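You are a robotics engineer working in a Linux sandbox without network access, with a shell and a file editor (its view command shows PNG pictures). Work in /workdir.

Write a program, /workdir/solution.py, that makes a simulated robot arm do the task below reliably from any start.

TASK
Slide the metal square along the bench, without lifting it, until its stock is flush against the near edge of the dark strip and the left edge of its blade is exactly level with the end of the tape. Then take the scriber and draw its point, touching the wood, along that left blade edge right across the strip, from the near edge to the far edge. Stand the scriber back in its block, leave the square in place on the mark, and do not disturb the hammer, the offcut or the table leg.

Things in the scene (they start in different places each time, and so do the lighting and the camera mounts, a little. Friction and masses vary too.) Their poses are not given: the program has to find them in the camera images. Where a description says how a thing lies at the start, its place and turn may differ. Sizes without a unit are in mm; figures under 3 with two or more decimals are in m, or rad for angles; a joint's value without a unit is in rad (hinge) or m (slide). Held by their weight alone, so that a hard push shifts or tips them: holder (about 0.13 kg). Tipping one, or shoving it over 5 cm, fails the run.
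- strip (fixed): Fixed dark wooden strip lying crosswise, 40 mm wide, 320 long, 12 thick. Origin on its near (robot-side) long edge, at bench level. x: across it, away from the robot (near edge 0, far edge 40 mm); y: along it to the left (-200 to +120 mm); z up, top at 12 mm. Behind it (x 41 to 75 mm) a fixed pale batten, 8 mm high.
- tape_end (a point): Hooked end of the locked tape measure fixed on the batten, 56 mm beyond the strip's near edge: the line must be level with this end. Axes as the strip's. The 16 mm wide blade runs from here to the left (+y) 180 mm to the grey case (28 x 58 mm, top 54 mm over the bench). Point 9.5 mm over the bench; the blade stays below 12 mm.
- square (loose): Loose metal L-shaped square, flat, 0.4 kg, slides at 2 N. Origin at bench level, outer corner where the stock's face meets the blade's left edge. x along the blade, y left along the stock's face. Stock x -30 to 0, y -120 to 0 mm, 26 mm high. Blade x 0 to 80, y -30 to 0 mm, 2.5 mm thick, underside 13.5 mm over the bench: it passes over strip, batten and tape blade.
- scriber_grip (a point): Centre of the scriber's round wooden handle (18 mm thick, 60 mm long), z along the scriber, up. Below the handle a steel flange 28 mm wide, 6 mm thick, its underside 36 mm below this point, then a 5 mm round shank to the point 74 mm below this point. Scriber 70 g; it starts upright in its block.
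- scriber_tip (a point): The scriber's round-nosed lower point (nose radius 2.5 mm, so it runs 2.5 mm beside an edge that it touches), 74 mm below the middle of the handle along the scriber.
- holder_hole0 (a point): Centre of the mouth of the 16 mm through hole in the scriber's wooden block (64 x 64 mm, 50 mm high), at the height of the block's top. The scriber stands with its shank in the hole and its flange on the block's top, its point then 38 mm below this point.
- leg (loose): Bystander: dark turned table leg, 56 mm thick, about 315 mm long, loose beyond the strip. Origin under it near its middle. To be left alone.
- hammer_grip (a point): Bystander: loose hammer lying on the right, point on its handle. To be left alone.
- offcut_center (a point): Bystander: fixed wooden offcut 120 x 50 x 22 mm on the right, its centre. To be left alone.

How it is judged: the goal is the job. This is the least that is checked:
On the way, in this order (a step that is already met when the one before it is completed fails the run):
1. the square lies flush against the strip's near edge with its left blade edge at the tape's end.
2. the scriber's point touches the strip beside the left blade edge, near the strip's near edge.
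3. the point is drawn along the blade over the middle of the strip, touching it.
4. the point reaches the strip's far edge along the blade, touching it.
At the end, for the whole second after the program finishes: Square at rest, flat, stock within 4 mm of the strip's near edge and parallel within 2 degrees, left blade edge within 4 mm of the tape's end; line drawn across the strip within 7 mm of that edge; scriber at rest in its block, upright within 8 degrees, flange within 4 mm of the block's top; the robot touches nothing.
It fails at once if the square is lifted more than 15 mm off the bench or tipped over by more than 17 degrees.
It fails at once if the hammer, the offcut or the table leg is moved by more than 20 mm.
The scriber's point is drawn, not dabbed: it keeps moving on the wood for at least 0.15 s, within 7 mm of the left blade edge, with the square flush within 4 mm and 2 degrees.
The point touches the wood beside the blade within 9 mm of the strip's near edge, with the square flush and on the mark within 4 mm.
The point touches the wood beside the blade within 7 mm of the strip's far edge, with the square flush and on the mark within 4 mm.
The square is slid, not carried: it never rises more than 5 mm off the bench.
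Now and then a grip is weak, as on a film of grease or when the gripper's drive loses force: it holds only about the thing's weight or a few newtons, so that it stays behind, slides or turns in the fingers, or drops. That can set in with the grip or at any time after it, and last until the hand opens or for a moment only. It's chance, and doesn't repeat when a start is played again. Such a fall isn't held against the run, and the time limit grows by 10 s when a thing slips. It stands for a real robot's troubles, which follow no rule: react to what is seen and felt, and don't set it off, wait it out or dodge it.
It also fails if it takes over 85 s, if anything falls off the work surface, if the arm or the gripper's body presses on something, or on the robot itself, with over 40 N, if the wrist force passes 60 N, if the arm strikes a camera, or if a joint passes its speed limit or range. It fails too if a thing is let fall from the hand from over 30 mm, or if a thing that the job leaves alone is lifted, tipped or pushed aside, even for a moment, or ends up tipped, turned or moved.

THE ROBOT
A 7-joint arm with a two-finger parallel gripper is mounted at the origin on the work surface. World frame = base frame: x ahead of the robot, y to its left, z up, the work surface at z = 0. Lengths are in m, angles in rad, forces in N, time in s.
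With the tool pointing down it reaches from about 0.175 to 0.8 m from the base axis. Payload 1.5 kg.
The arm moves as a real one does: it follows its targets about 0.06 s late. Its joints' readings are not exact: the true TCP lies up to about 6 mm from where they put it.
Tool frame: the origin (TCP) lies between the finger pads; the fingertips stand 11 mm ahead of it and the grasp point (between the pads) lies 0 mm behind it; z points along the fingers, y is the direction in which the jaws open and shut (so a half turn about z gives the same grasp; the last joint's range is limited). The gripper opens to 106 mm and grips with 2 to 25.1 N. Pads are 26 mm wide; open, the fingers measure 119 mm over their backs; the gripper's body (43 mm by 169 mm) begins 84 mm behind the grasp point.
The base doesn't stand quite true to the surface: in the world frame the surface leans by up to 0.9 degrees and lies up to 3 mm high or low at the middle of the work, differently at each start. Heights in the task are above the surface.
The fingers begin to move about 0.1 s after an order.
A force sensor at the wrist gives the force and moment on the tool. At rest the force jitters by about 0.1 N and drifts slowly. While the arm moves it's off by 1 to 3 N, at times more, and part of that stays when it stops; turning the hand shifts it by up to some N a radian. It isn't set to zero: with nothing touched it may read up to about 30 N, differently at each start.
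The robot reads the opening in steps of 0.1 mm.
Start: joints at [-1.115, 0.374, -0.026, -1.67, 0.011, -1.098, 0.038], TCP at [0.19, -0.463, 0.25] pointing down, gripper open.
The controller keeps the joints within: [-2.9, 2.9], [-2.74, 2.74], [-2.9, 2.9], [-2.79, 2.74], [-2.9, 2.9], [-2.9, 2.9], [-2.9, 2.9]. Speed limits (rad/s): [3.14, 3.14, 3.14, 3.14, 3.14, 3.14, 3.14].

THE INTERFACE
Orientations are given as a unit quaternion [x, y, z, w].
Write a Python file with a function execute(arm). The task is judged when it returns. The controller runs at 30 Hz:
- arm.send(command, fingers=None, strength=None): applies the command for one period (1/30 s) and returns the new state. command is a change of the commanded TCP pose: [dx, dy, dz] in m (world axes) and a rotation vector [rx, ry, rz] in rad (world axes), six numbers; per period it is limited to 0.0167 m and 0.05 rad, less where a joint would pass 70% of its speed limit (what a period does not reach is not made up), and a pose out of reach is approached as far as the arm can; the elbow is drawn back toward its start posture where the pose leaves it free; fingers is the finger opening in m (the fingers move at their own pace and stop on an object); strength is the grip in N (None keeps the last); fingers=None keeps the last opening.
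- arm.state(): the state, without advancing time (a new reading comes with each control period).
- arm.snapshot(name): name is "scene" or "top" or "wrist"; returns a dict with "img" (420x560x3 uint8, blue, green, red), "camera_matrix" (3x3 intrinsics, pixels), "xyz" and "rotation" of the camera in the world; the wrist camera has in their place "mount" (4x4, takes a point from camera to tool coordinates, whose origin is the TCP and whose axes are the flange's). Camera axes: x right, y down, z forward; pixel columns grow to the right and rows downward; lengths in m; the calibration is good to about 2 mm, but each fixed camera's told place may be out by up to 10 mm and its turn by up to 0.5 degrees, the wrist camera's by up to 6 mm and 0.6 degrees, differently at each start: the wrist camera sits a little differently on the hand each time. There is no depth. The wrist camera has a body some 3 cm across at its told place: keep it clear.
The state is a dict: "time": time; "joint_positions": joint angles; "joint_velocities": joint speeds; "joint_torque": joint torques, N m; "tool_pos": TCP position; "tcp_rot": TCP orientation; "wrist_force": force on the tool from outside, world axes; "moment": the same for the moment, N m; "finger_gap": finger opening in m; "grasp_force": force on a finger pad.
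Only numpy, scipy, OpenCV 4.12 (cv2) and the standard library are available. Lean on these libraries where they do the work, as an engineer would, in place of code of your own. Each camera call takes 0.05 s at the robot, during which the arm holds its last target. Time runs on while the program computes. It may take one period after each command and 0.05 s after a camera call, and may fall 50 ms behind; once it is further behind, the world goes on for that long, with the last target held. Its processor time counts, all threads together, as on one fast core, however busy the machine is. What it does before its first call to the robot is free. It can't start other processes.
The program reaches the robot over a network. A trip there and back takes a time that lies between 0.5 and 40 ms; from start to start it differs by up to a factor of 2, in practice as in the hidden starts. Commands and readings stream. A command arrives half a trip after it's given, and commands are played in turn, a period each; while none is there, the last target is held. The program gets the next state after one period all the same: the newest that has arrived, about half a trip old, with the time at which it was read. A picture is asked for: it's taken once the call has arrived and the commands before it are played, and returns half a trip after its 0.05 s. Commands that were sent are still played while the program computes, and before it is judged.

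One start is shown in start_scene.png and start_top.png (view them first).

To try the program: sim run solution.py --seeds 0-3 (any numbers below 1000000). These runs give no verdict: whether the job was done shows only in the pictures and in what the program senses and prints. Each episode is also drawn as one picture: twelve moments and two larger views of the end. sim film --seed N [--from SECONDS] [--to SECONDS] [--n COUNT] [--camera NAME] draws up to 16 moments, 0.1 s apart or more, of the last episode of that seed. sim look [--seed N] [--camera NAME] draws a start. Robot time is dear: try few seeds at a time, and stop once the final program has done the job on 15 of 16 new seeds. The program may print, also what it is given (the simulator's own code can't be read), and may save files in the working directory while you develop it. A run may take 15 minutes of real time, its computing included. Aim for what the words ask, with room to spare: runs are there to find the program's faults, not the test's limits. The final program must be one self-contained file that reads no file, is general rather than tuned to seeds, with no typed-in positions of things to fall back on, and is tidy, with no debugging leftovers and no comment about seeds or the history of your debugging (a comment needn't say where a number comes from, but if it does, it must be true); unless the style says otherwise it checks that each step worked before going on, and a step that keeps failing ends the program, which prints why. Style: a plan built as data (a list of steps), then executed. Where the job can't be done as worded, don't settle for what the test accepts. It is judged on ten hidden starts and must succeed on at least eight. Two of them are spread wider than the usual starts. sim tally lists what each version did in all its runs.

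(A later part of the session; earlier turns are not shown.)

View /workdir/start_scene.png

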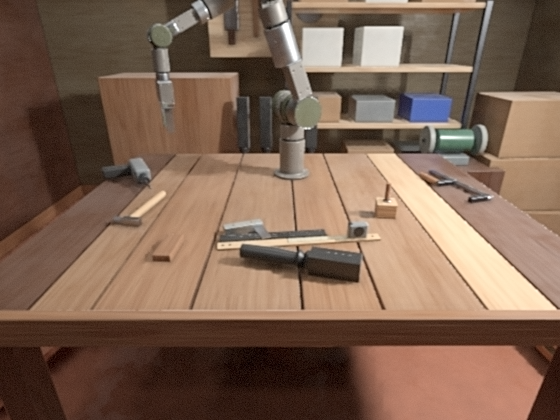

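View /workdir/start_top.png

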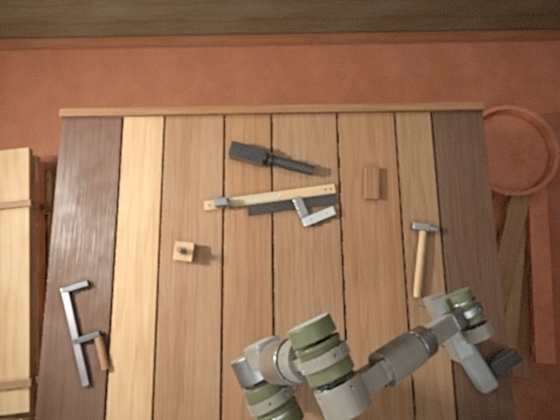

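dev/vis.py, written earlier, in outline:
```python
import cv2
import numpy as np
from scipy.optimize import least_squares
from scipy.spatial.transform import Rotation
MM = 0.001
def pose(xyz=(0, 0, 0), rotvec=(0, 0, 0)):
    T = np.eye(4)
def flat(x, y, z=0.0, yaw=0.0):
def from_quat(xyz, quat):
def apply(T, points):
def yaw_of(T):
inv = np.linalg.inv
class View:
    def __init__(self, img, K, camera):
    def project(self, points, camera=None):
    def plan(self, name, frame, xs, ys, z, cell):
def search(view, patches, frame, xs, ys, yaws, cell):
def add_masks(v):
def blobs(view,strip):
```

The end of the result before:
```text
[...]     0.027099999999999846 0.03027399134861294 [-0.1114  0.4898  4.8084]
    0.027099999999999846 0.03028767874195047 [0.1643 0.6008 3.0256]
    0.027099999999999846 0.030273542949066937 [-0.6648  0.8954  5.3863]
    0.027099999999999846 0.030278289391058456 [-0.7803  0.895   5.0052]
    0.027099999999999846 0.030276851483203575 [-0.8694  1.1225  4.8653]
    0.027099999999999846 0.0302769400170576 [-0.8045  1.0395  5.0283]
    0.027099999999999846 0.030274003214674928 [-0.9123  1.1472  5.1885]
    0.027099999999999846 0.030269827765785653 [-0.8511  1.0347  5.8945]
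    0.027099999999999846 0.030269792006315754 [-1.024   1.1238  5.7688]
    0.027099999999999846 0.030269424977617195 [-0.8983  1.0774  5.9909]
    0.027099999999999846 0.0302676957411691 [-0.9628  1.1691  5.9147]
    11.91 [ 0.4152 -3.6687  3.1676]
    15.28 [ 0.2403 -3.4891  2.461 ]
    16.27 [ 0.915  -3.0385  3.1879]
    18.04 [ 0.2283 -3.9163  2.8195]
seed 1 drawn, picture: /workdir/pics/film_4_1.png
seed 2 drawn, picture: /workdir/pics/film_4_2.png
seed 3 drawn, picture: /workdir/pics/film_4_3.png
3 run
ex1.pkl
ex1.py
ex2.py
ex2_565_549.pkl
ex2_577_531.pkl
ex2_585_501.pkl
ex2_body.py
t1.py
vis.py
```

```bash
cd /workdir/dev; python3 -c "
import pickle,cv2,glob
rows=[]
for f in sorted(glob.glob('ex2_*.pkl')):
    o=pickle.load(open(f,'rb'));im=[w['img'] for w,s in o['views']]
    rows+=[cv2.hconcat([im[i] for i in (1,2,4,6)]),cv2.hconcat([im[i] for i in (0,7,8,9)])]
cv2.imwrite('/tmp/z.png',cv2.resize(cv2.vconcat(rows),None,fx=.8,fy=.8,interpolation=cv2.INTER_AREA))
"
```

View /tmp/z.png

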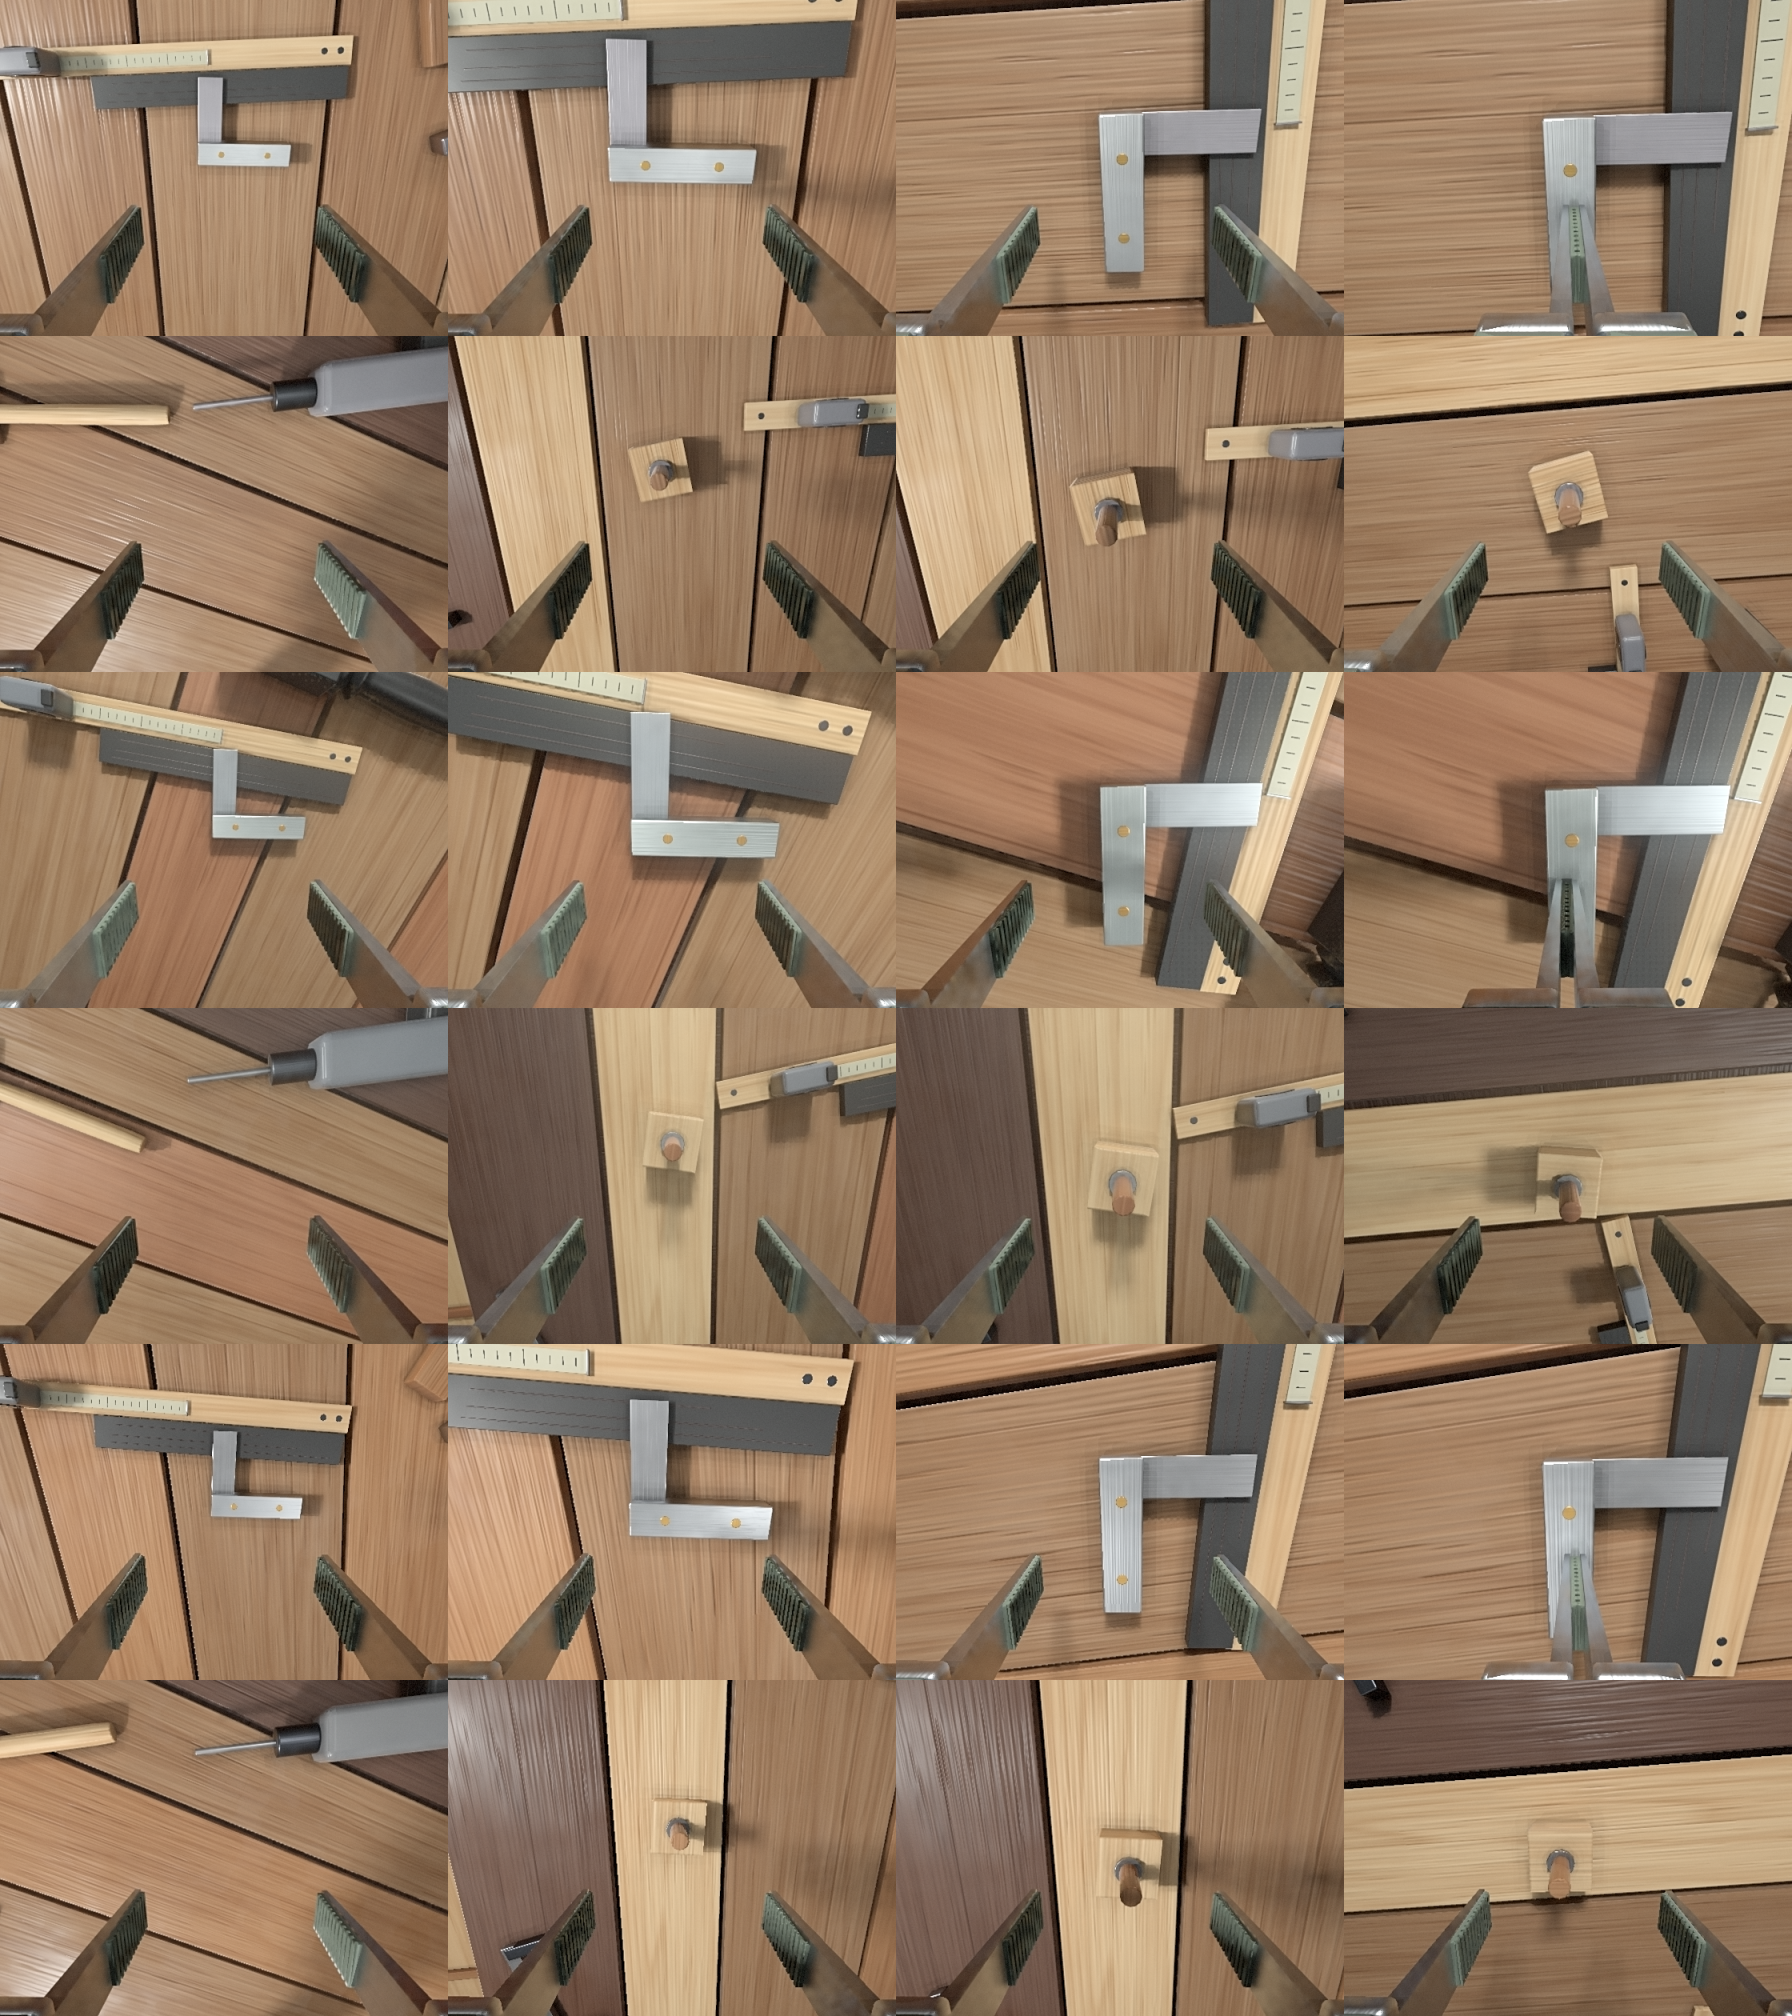

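```bash
cd /workdir/dev; cat >> vis.py <<'E'

def edge(a, b, z, step=4.0, foot=None):
    """Samples (mm) along a->b, with the body on the left: rows of point, tangent, foot height."""
    a, b = np.array(a, float), np.array(b, float)
    length = np.linalg.norm(b - a)
    n = max(3, int(length / step))
    xy = np.linspace(a, b, n)
    return np.c_[xy * MM, np.full(n, z * MM), np.tile((b - a) / length, (n, 1)), np.zeros(n), np.full(n, (z if foot is None else foot) * MM)]
SQ_OUT=np.vstack([edge((-30,-3),(-30,-117),26),edge((-27,-120),(-3,-120),26),edge((0,-117),(0,-34),26),edge((-3,0),(-27,0),26),
   edge((6,-30),(77,-30),16,3),edge((80,-27),(80,-3),16,3),edge((77,0),(6,0),16,3,13.5)])
ST_OUT=np.vstack([edge((0,116),(0,-196),12,4,0),edge((4,-200),(36,-200),12,4,0),edge((40,-196),(40,116),12,4,8),edge((36,120),(4,120),12,4,0)])

def find_edges(view, name, sign, T, outline, reach, least, hidden=None):
    eye = apply(inv(T), view.camera[:3, 3])
    pts, tan = outline[:, :3].copy(), outline[:, 3:6]
    out = np.c_[tan[:, 1], -tan[:, 0], 0*tan[:,0]]
    facing = np.sum((eye - pts) * out, 1) > 0
    pts[facing, 2] = outline[facing, 6]
    uv = view.project(apply(T, pts))
    d = view.project(apply(T, pts + MM * tan)) - uv
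    d /= np.linalg.norm(d, axis=1, keepdims=True)
    n = np.c_[-d[:, 1], d[:, 0]]
    s = np.arange(-reach - 1.5, reach + 1.6, 0.5)
    prof = 0
    for side in (-1, 0, 1):
        g = (uv[:, None] + s[:, None] * n[:, None] + side * d[:, None]).astype(np.float32)
        prof = prof + cv2.remap(view.maps[name], g, None, cv2.INTER_LINEAR, borderMode=cv2.BORDER_REPLICATE) / 3
    drop = sign * (prof[:, :-4] - prof[:, 4:])
    k = np.argmax(drop[:, 1:-1], 1) + 1
    a, b, c = (drop[np.arange(len(k)), k + i] for i in (-1, 0, 1))
    off = s[k + 2] + 0.25 * (a - c) / np.minimum(a - 2 * b + c, -1e-6)
    ok = (b > least) & (b >= a) & (b >= c) & np.all((uv > 4) & (uv < (555, 415)), 1)
    if hidden is not None: ok &= ~hidden(apply(T,pts),uv)
    return pts[ok], (uv + off[:, None] * n)[ok], n[ok]
E
cat > t2.py <<'E'
from vis import *
import pickle,glob,sys
np.set_printoptions(precision=2,suppress=True,linewidth=200)
rows=[];res={}
for f in sorted(glob.glob('ex2_*.pkl')):
  o=pickle.load(open(f,'rb'))
  vs=[]
  for w,st in o['views'][1:5]:
    tool=from_quat(st['tool_pos'],st['tcp_rot'])
    v=View(w['img'],w['camera_matrix'],tool@w['mount']);add_masks(v);v.tool=tool;v.K0=v.K.copy();vs.append(v)
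  M=w['mount'];print(f,w['camera_matrix'].ravel(),M[:3,3]*1e3)
  E=[]
  for v in vs:
    _,Q=search(v,SQUARE,o['Q2'],(-.02,.02),(-.02,.02),np.radians(np.arange(-3,4,1)),1*MM)
    S=Q@inv(o['Q'])@o['S']
    if v is vs[0]:
        _,S=search(v,STRIP,S,(-.02,.02),(-.02,.02),np.radians(np.arange(-4,5,1)),1*MM); rel=inv(Q)@S;Q0=Q;S0=S
    S=Q@rel
    e=[]
    for T,args,out,le in ((Q,('metal',1),SQ_OUT,.08),(S,('warm',-1),ST_OUT,.08)):
        for r in (7,3):
            p,uv,n=find_edges(v,*args,T,out,r,le)
            x=least_squares(lambda x:np.sum((v.project(apply(T@flat(*x),p))-uv)*n,1),np.zeros(4),loss='cauchy',f_scale=.7,x_scale=.001).x
            T=T@flat(*x)
        e.append(find_edges(v,*args,T,out,2,le))
        print('  ',len(e[-1][0]),T[:3,3]*1e3,np.degrees(yaw_of(T)).round(2),end='')
    print()
    E.append(e)
  for fs,ks in ((1e-6,1e-6),(.03,1e-6),(.03,.1)):
    def unpack(x):
        return pose(x[:3])@M@pose(rotvec=x[3:6]), Q0@pose((0,0,x[6]),(x[7],x[8],0))
    def resid(x,split=False):
        m,B=unpack(x);r=[]
        for v,e in zip(vs,E):
            for T,(p,uv,n) in zip((B@flat(x[9],x[10],0,x[11]),B@rel@flat(x[12],x[13],0,x[14])),e):
                c=apply(inv(v.tool@m)@T,p);c=c[:,:2]/c[:,2:];c=c*(1+x[15])*(1+x[16]*np.sum(c*c,1,keepdims=True))
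                r.append(np.sum((c*v.K[0,0]+v.K[:2,2]-uv)*n,1))
        if split:return r
        return np.concatenate(r+[x[:3]/.004,x[3:6]/.006,[x[15]/fs,x[16]/ks]])
    x=least_squares(resid,np.zeros(17),loss='soft_l1',f_scale=.3,x_scale=.001).x
    m,B=unpack(x)
    print('mount',x[:3]*1e3,np.degrees(x[3:6]),'z',(x[6]*1e3).round(2),'tilt',np.degrees(x[7:9]),'f,k',x[15:]*100,'med',np.array([np.median(abs(r)) for r in resid(x,1)]),'touch',apply(inv(B),o['touch']['tool_pos'])[2]*1e3-37)
    res[f,fs,ks]=m,x
  r=[]
  for v,e in zip(vs[1:4:2],E[1:4:2]):
    im=cv2.resize(v.img,None,fx=1.6,fy=1.6)
    for p,uv,n in e:
        for u in uv: cv2.circle(im,tuple(((u+.5)*1.6-.5).round().astype(int).tolist()),1,(0,0,255),-1)
    r.append(im)
  rows.append(cv2.hconcat(r))
cv2.imwrite('/tmp/z.png',cv2.vconcat(rows));pickle.dump(res,open('ba.pk','wb'))
E
python3 t2.py
```

View /tmp/z.png

```text
ex2_565_549.pkl [339.69   0.   277.34   0.   339.69 214.74   0.     0.     1.  ] [  78.28   -3.76 -140.84]
   114 [513.65 -70.86  -7.79] -1.38   142 [558.65 -59.19  -4.87] 2.13
   114 [514.56 -71.48  -7.11] -1.4   154 [561.4  -65.48 -14.26] 2.09
   114 [515.71 -72.01  -6.53] -1.6   127 [571.24 -81.84 -30.55] 2.03
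   114 [515.96 -72.44  -6.67] -1.51   123 [574.75 -88.87 -32.16] 2.07
mount [ 0.23 -2.19 -0.11] [0.31 0.46 0.01] z -9.54 tilt [-0.05 -1.41] f,k [ 0. -0.] med [0.45 0.67 0.67 0.36 0.74 2.23 0.74 2.96] touch 3.074100663952599
mount [ 0.44 -2.27 -0.13] [ 0.36  0.47 -0.02] z -11.13 tilt [ 0.01 -1.79] f,k [ 0.79 -0.  ] med [0.39 0.8  0.67 0.38 0.69 2.16 0.71 3.36] touch 4.817277272043903
mount [-0.16 -2.53 -0.14] [ 0.27  0.52 -0.  ] z -7.39 tilt [ 0.13 -2.19] f,k [-0.3  -2.56] med [0.43 0.8  0.51 0.78 0.54 2.76 0.62 3.3 ] touch 1.294665268268524
ex2_577_531.pkl [339.69   0.   277.34   0.   339.69 214.74   0.     0.     1.  ] [  78.28   -3.76 -140.84]
   114 [539.32  92.44  -6.19] 19.67   158 [571.79 131.59  -9.18] 10.8
   114 [539.71  92.46  -5.7 ] 19.56   144 [572.42 132.17  -6.18] 10.72
   114 [542.12  85.29  -5.59] 19.75   122 [586.96 108.37 -29.42] 10.54
   114 [542.11  85.38  -5.87] 19.7   93 [591.26 103.92 -32.22] 10.6
mount [ 3.14  3.12 -0.04] [ 0.17  0.19 -0.35] z -5.51 tilt [0.77 0.79] f,k [-0. -0.] med [0.17 0.25 0.21 0.18 0.21 1.67 0.25 2.46] touch 3.375347155234266
mount [ 2.8   3.37 -0.02] [0.02 0.11 0.01] z -2.09 tilt [0.55 0.96] f,k [-1.66 -0.  ] med [0.18 0.19 0.17 0.16 0.2  1.55 0.26 2.71] touch -0.38023535140217746
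mount [ 2.65  3.26 -0.02] [0.03 0.14 0.01] z -1.65 tilt [0.63 0.79] f,k [-1.65 -0.73] med [0.18 0.2  0.16 0.19 0.19 1.67 0.28 2.52] touch -0.6522867583742524
ex2_585_501.pkl [339.69   0.   277.34   0.   339.69 214.74   0.     0.     1.  ] [  78.28   -3.77 -140.84]
   114 [514.   -59.81  -9.52] -7.23   154 [569.4  -22.78 -29.45] -9.24
   114 [514.5  -59.26  -8.75] -7.11   156 [567.87 -38.09 -16.62] -9.32
   114 [521.43 -63.43  -8.23] -7.24   125 [578.7  -51.35 -25.23] -9.51
   110 [521.41 -63.61  -8.11] -7.22   109 [578.65 -49.2  -20.76] -9.56
mount [ 5.42 -1.07 -0.08] [ 0.19 -0.21 -0.39] z -10.31 tilt [0.29 0.89] f,k [-0. -0.] med [0.46 0.9  0.46 0.49 0.65 1.55 0.73 1.76] touch 5.832127537519682
mount [ 4.94 -0.82 -0.06] [ 0.1  -0.28 -0.04] z -7.03 tilt [0.11 1.28] f,k [-1.54 -0.  ] med [0.42 0.71 0.6  0.52 0.7  1.52 0.7  1.74] touch 2.266819021517769
mount [ 4.38 -1.24 -0.08] [ 0.06 -0.17 -0.15] z -4.66 tilt [0.4  0.99] f,k [-1.9  -2.41] med [0.45 0.75 0.49 0.65 0.54 1.5  0.54 1.35] touch 0.2972871016412526
```

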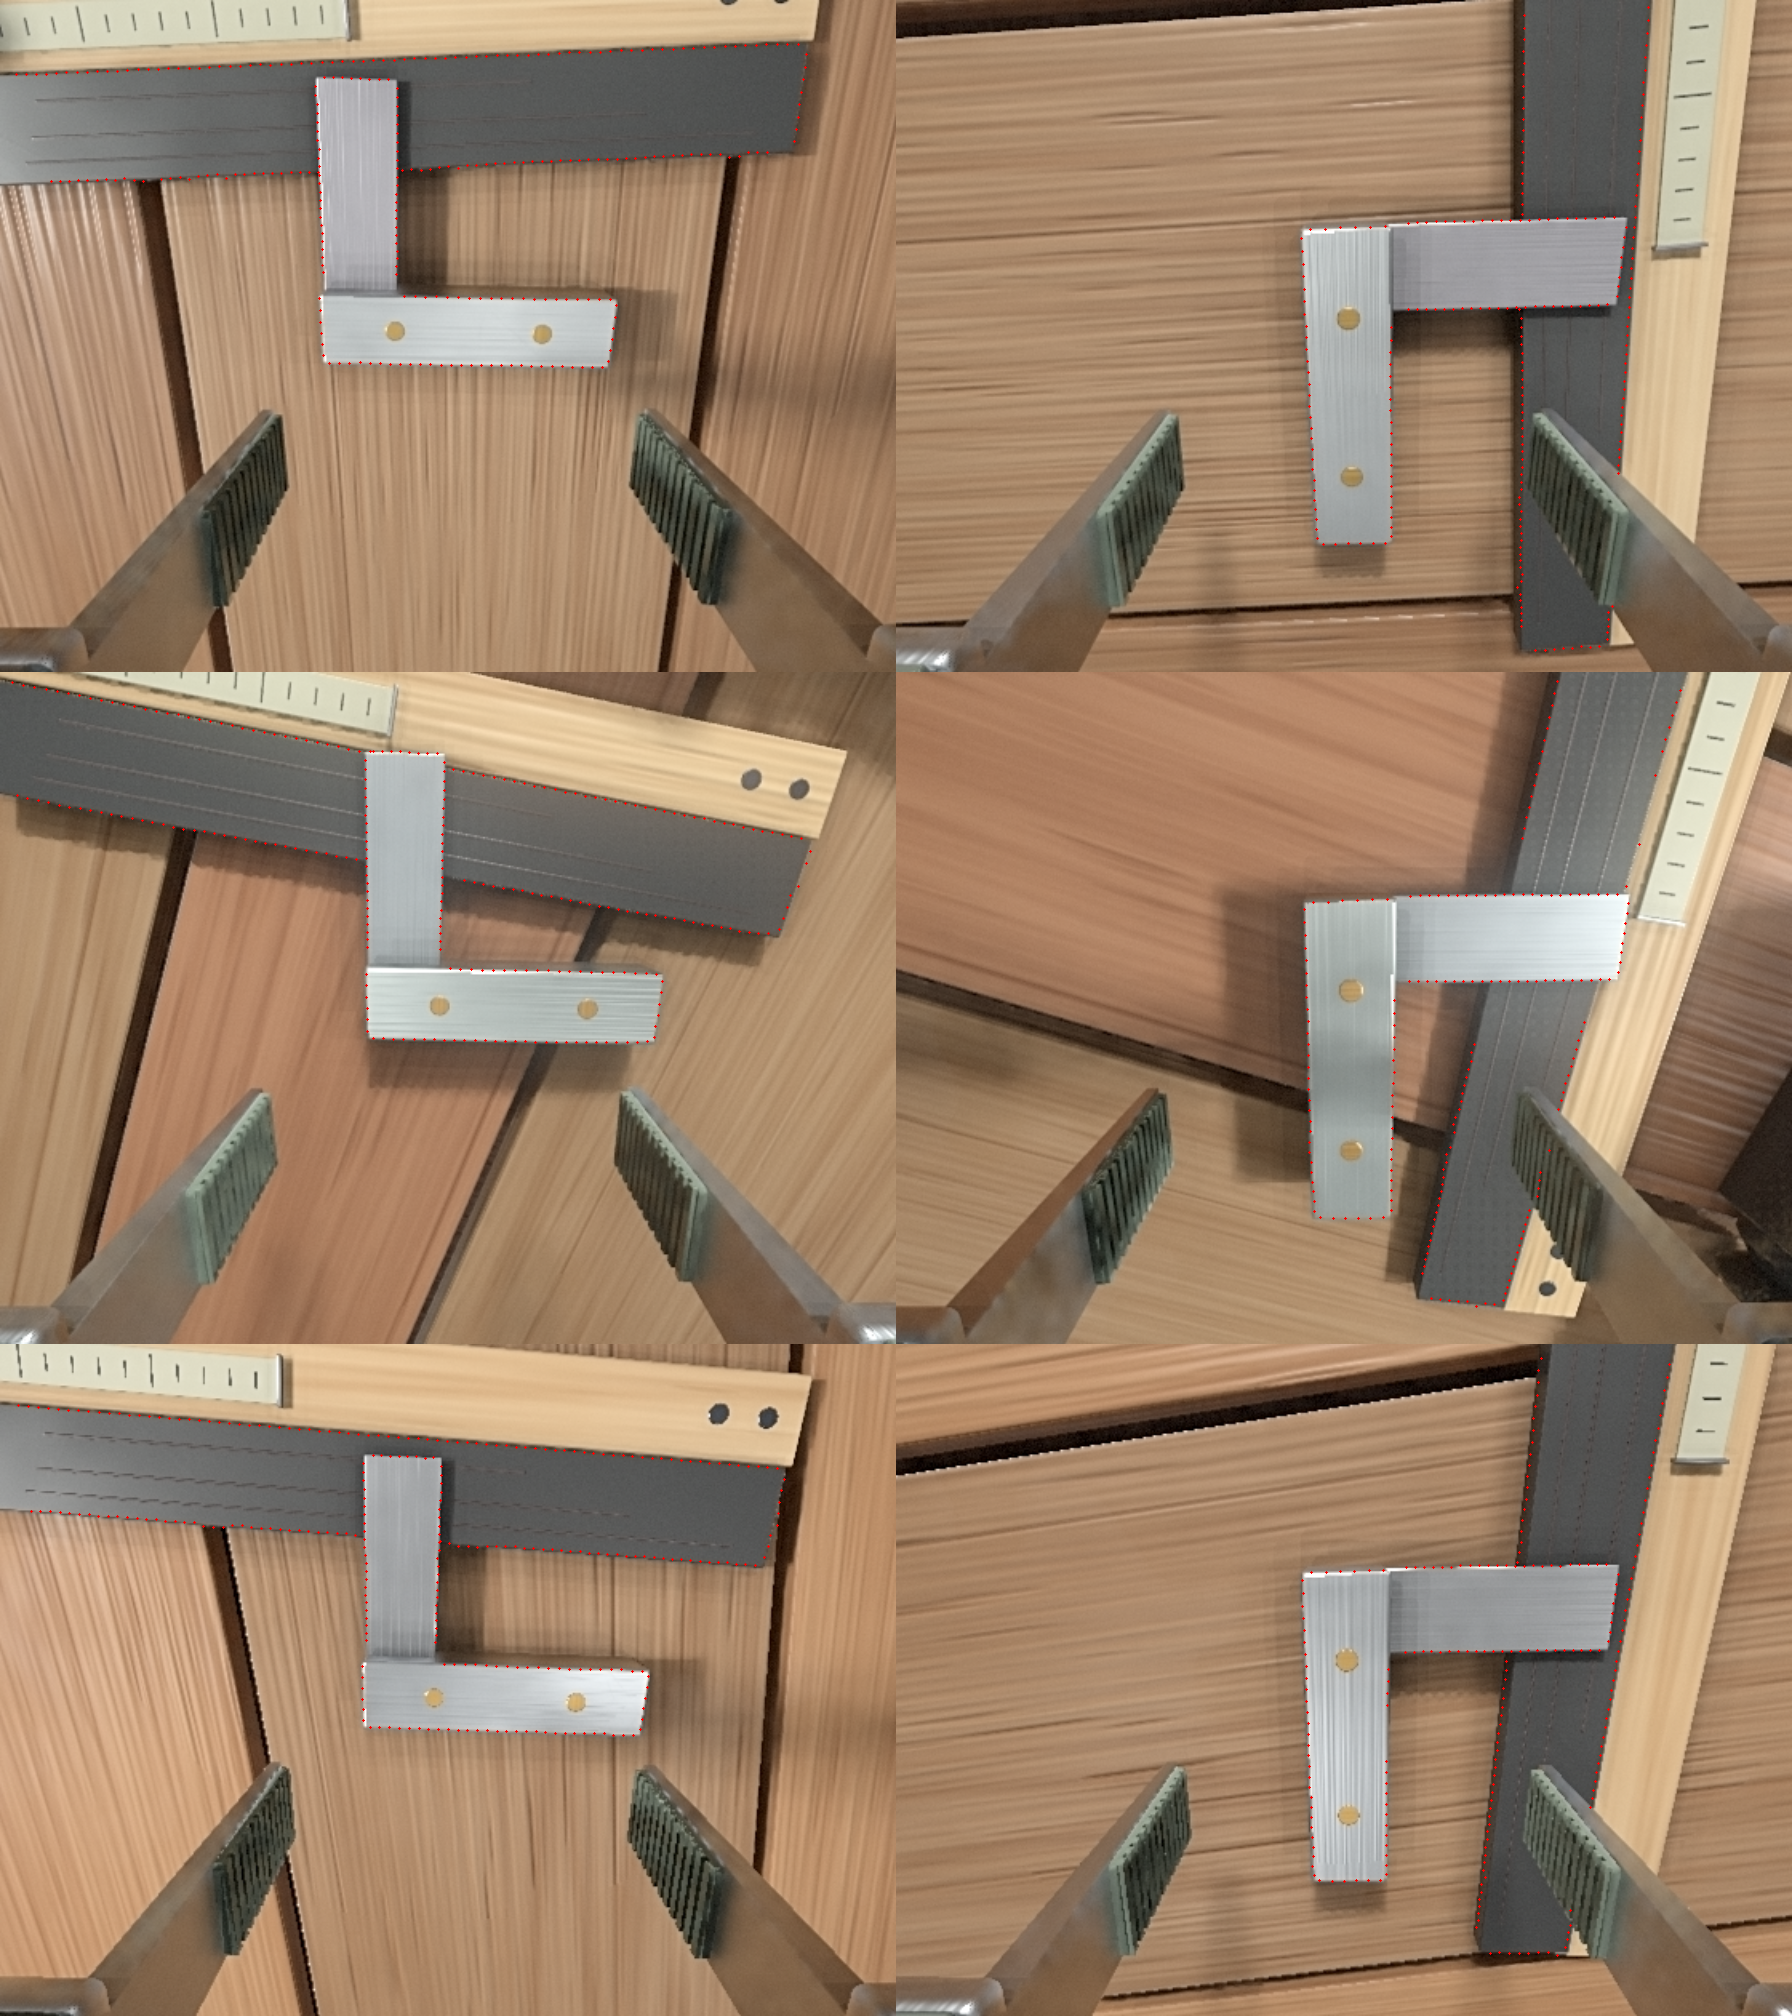

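```bash
cd /workdir/dev; sed -i 's/12,4,0)/12,4)/g; s/12,4,8)/12,4)/' vis.py; python3 t2.py
```

```text
ex2_565_549.pkl [339.69   0.   277.34   0.   339.69 214.74   0.     0.     1.  ] [  78.28   -3.76 -140.84]
   114 [513.65 -70.86  -7.79] -1.38   142 [558.65 -59.19  -4.87] 2.13
   114 [514.56 -71.48  -7.11] -1.4   154 [560.93 -64.19 -12.11] 2.1
   114 [515.71 -72.01  -6.53] -1.6   119 [562.86 -67.17 -12.63] 2.04
   114 [515.96 -72.44  -6.67] -1.51   109 [563.89 -68.71 -12.84] 2.08
mount [-0.9  -1.68 -0.14] [0.48 0.4  0.29] z -6.29 tilt [0.92 0.67] f,k [-0. -0.] med [0.48 0.54 0.43 0.47 0.73 0.46 0.62 0.55] touch 0.44925345773224734
mount [-0.89 -1.31 -0.07] [0.35 0.31 0.41] z -4.61 tilt [0.55 0.72] f,k [-1.06 -0.  ] med [0.48 0.45 0.51 0.44 0.71 0.4  0.65 0.48] touch -1.6689078061333547
mount [-1.02 -1.47 -0.08] [0.33 0.36 0.34] z -4.04 tilt [0.58 0.6 ] f,k [-1.2  -0.56] med [0.5  0.46 0.44 0.48 0.73 0.4  0.63 0.39] touch -2.1730886791559243
ex2_577_531.pkl [339.69   0.   277.34   0.   339.69 214.74   0.     0.     1.  ] [  78.28   -3.76 -140.84]
   114 [539.32  92.44  -6.19] 19.67   158 [571.79 131.59  -9.18] 10.8
   114 [539.71  92.46  -5.7 ] 19.56   144 [572.42 132.17  -6.18] 10.72
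   114 [542.12  85.29  -5.59] 19.75   113 [577.26 120.9  -12.14] 10.55
   114 [542.11  85.38  -5.87] 19.7   84 [578.88 118.98 -13.8 ] 10.62
mount [ 2.97  3.09 -0.05] [ 0.12  0.26 -0.74] z -3.82 tilt [1.23 1.87] f,k [-0. -0.] med [0.17 0.23 0.2  0.22 0.26 0.43 0.27 0.7 ] touch 1.9274891224869464
mount [ 2.55  3.47 -0.03] [-0.02  0.13 -0.05] z -0.26 tilt [0.88 1.78] f,k [-1.85 -0.  ] med [0.19 0.18 0.17 0.17 0.23 0.43 0.29 0.58] touch -2.0339948878565295
mount [ 2.5   3.45 -0.04] [-0.02  0.14 -0.05] z -0.19 tilt [0.89 1.75] f,k [-1.84 -0.17] med [0.19 0.19 0.18 0.15 0.24 0.42 0.3  0.56] touch -2.0896049658070694
ex2_585_501.pkl [339.69   0.   277.34   0.   339.69 214.74   0.     0.     1.  ] [  78.28   -3.77 -140.84]
   114 [514.   -59.81  -9.52] -7.23   154 [569.4  -22.78 -29.45] -9.24
   114 [514.5  -59.26  -8.75] -7.11   156 [567.87 -38.09 -16.62] -9.32
   114 [521.43 -63.43  -8.23] -7.24   114 [573.51 -36.7   -7.52] -9.5
   110 [521.41 -63.61  -8.11] -7.22   99 [571.68 -31.19  -2.11] -9.54
mount [ 4.81 -0.84 -0.05] [ 0.02 -0.09 -1.04] z -8.25 tilt [ 0.47 -0.12] f,k [-0.  0.] med [0.28 0.69 0.36 0.32 0.51 0.3  0.43 0.77] touch 4.14294295538739
mount [ 4.65 -0.64 -0.03] [-0.02 -0.15 -0.77] z -7.0 tilt [ 0.39 -0.09] f,k [-0.61  0.  ] med [0.26 0.64 0.31 0.33 0.54 0.26 0.39 0.65] touch 2.793937763574206
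mount [ 4.7  -0.61 -0.03] [-0.02 -0.16 -0.76] z -7.13 tilt [ 0.36 -0.07] f,k [-0.6   0.19] med [0.26 0.64 0.32 0.33 0.55 0.24 0.4  0.65] touch 2.888158605950835
```

```bash
cd /workdir/dev; python3 - <<'E'
s=open('t2.py').read()
a=s.index("  for fs,ks in");b=s.index("  r=[]\n  for v,e in zip(vs[1:4")
s=s[:a]+'''  for fs,ks in ((1e-6,1e-6),(.05,.1)):
    def resid(x,split=False):
        r=[]
        for i,(v,e) in enumerate(zip(vs,E)):
            B=Q0@pose(x[5+6*i:8+6*i],x[8+6*i:11+6*i])
            for T,(p,uv,n) in zip((B,B@rel@flat(x[0],x[1],0,x[2])),e):
                c=apply(inv(v.camera)@T,p);c=c[:,:2]/c[:,2:];c=c*(1+x[3])*(1+x[4]*np.sum(c*c,1,keepdims=True))
                r.append(np.sum((c*v.K[0,0]+v.K[:2,2]-uv)*n,1))
        if split:return r
        return np.concatenate(r+[[x[3]/fs,x[4]/ks]])
    x=least_squares(resid,np.zeros(29),loss='soft_l1',f_scale=.3,x_scale=.001).x
    print('f,k',x[3:5]*100,np.array([np.median(abs(r)) for r in resid(x,1)]))
    for i in range(4):
      print('   ',x[5+6*i:8+6*i]*1e3,np.degrees(x[8+6*i:11+6*i]),end=' ')
      rr=resid(x,1);p=E[i][0][0]*1e3;r=rr[2*i]
      print('sq',np.array([np.median(r[m]) for m in (abs(p[:,0]+30)<.1,abs(p[:,1]+120)<.1,(abs(p[:,0])<.1),(abs(p[:,1])<.1)&(p[:,0]<0),(abs(p[:,1]+30)<.1)&(p[:,0]>0),p[:,0]>79.9,(abs(p[:,1])<.1)&(p[:,0]>0))]),end=' ')
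      p=E[i][1][0]*1e3;r=rr[2*i+1]
      print('st',np.array([np.median(r[m]) if m.any() else 0 for m in (p[:,0]<.1,p[:,0]>39.9,p[:,1]<-199.9,p[:,1]>119.9)]))
'''
open('t3.py','w').write(s)
E
python3 t3.py | grep -v '^   1'
```

```text
ex2_565_549.pkl [339.69   0.   277.34   0.   339.69 214.74   0.     0.     1.  ] [  78.28   -3.76 -140.84]
f,k [ 0. -0.] [0.29 0.48 0.39 0.33 0.55 0.35 0.41 0.44]
    [-0.03  1.47 -8.61] [ 3.7  -4.41 -0.93] sq [ 0.06 -2.57 -0.08  0.13 -0.43 -0.75 -0.49] st [ 1.65  0.37 -0.25 -1.51]
    [ 0.03 -0.09 -5.85] [ 1.37  1.94 -0.74] sq [ 0.21 -0.17  2.33  0.82 -0.22 -0.21 -0.81] st [ 0.49  0.16 -0.1   0.  ]
    [ 0.67 -0.84 -5.61] [ 0.73  1.78 -0.73] sq [ 0.34  0.    1.17  0.08 -0.53 -1.56 -0.47] st [ 0.4   0.14 -0.15  0.  ]
    [ 1.16 -1.25 -5.67] [ 0.76  1.54 -0.64] sq [ 0.21  0.22  1.76 -0.07 -0.4  -1.63 -0.29] st [ 0.69  0.32 -0.18  0.  ]
f,k [15.42 -0.54] [0.26 0.36 0.37 0.35 0.77 0.34 0.66 0.55]
    [-14.34   0.8  -58.01] [ 2.93 -4.68 -0.86] sq [ 0.08 -1.23  0.14  0.35 -0.31 -0.77 -0.44] st [ 1.24  0.24  0.05 -0.42]
    [ -8.54  -0.41 -38.26] [ 1.5  -1.43 -0.7 ] sq [ 0.12 -0.14  1.58  0.36 -0.19 -0.7  -0.56] st [ 0.57  0.2  -0.01  0.  ]
    [  0.6   -9.69 -36.63] [ 1.66  2.53 -1.11] sq [ 0.62  0.12  0.85 -0.51 -0.87 -1.51 -0.65] st [ 0.35  0.2  -0.36  0.  ]
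    [  0.94  -8.83 -32.7 ] [ 1.92  1.99 -1.  ] sq [ 0.55  0.17  1.39 -0.75 -0.63 -1.57 -0.35] st [ 0.62  0.5  -0.21  0.  ]
ex2_577_531.pkl [339.69   0.   277.34   0.   339.69 214.74   0.     0.     1.  ] [  78.28   -3.76 -140.84]
f,k [-0. -0.] [0.13 0.2  0.15 0.19 0.22 0.35 0.25 0.64]
    [-2.48 -0.21 -5.57] [ 1.43  1.84 -0.47] sq [-0.1  -0.11  0.13  0.04 -0.05 -0.65 -0.04] st [-0.02 -0.05  0.25  1.08]
    [-1.59 -0.54 -5.38] [ 0.7  0.3 -0.5] sq [-0.06 -0.24  0.04  0.83  0.03 -0.63 -0.02] st [0.11 0.07 1.13 0.  ]
    [-2.25 -7.95 -4.16] [ 1.    2.4  -0.55] sq [-0.05 -0.29  0.09 -0.02  0.22 -1.67  0.23] st [0.2  0.09 0.08 0.  ]
    [-2.16 -7.81 -3.74] [ 1.04  2.01 -0.49] sq [-0.   -0.16  0.36  0.23  0.24 -1.17  0.1 ] st [ 0.53  0.55 -0.19  0.  ]
f,k [-1.19 -0.54] [0.12 0.2  0.15 0.18 0.23 0.34 0.29 0.59]
    [-1.27 -0.2  -1.47] [ 1.41  1.74 -0.44] sq [-0.09 -0.12  0.13  0.02 -0.05 -0.64 -0.02] st [-0.01 -0.04  0.25  0.83]
    [-0.78 -0.55 -2.71] [ 0.7   0.17 -0.49] sq [-0.06 -0.26  0.03  0.8   0.05 -0.51 -0.01] st [0.08 0.05 1.   0.  ]
    [-2.23 -7.22 -1.62] [ 0.86  2.26 -0.53] sq [-0.04 -0.29  0.12  0.08  0.23 -1.67  0.2 ] st [0.2  0.1  0.07 0.  ]
    [-2.1  -7.21 -1.63] [ 0.88  1.83 -0.47] sq [ 0.02 -0.17  0.39  0.39  0.3  -1.19  0.09] st [ 0.43  0.54 -0.18  0.  ]
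ex2_585_501.pkl [339.69   0.   277.34   0.   339.69 214.74   0.     0.     1.  ] [  78.28   -3.77 -140.84]
f,k [0. 0.] [0.24 0.6  0.52 0.27 0.47 0.27 0.45 0.36]
    [ -1.31  -1.03 -10.32] [-0.54 -4.48  0.08] sq [-0.1  -0.26  0.28  0.09 -0.08 -0.09 -0.3 ] st [ 2.01  0.32  0.   -0.52]
    [-1.88 -0.28 -8.41] [-0.63  1.38 -0.07] sq [-0.29  1.02  2.5   0.24 -0.24  0.74 -0.09] st [1.36 0.1  0.21 0.  ]
    [ 4.88 -3.63 -9.11] [ 0.1  -0.41 -0.09] sq [ 0.53 -0.25  1.08 -0.19 -0.15 -0.96 -0.47] st [-0.02  0.1  -0.44  0.  ]
    [ 4.59 -3.63 -8.84] [ 0.41 -1.   -0.12] sq [ 1.59 -1.    0.14 -0.04 -0.14 -1.25 -0.46] st [-1.1  -0.12 -0.37  0.  ]
f,k [12.04  0.36] [0.26 0.53 0.43 0.31 0.52 0.32 0.58 0.32]
    [-12.14  -1.52 -51.14] [-1.08 -5.91 -0.01] sq [-0.29  0.06  0.2   0.3  -0.09 -0.28 -0.22] st [ 1.64  0.27  0.   -0.29]
    [ -8.95  -0.49 -34.6 ] [-0.38  0.08 -0.13] sq [-0.31  0.87  2.21  0.2  -0.19  0.36  0.  ] st [1.27 0.08 0.26 0.  ]
    [  4.87 -10.73 -34.6 ] [ 1.15  0.42 -0.39] sq [ 0.59 -0.18  0.8  -0.6  -0.27 -0.99 -0.43] st [-0.02  0.13 -0.42  0.  ]
    [  4.44  -9.44 -29.77] [ 1.55  0.37 -0.54] sq [ 1.47 -0.44  0.34 -0.5  -0.3  -1.26 -0.48] st [-1.37 -0.13 -0.24  0.  ]
```

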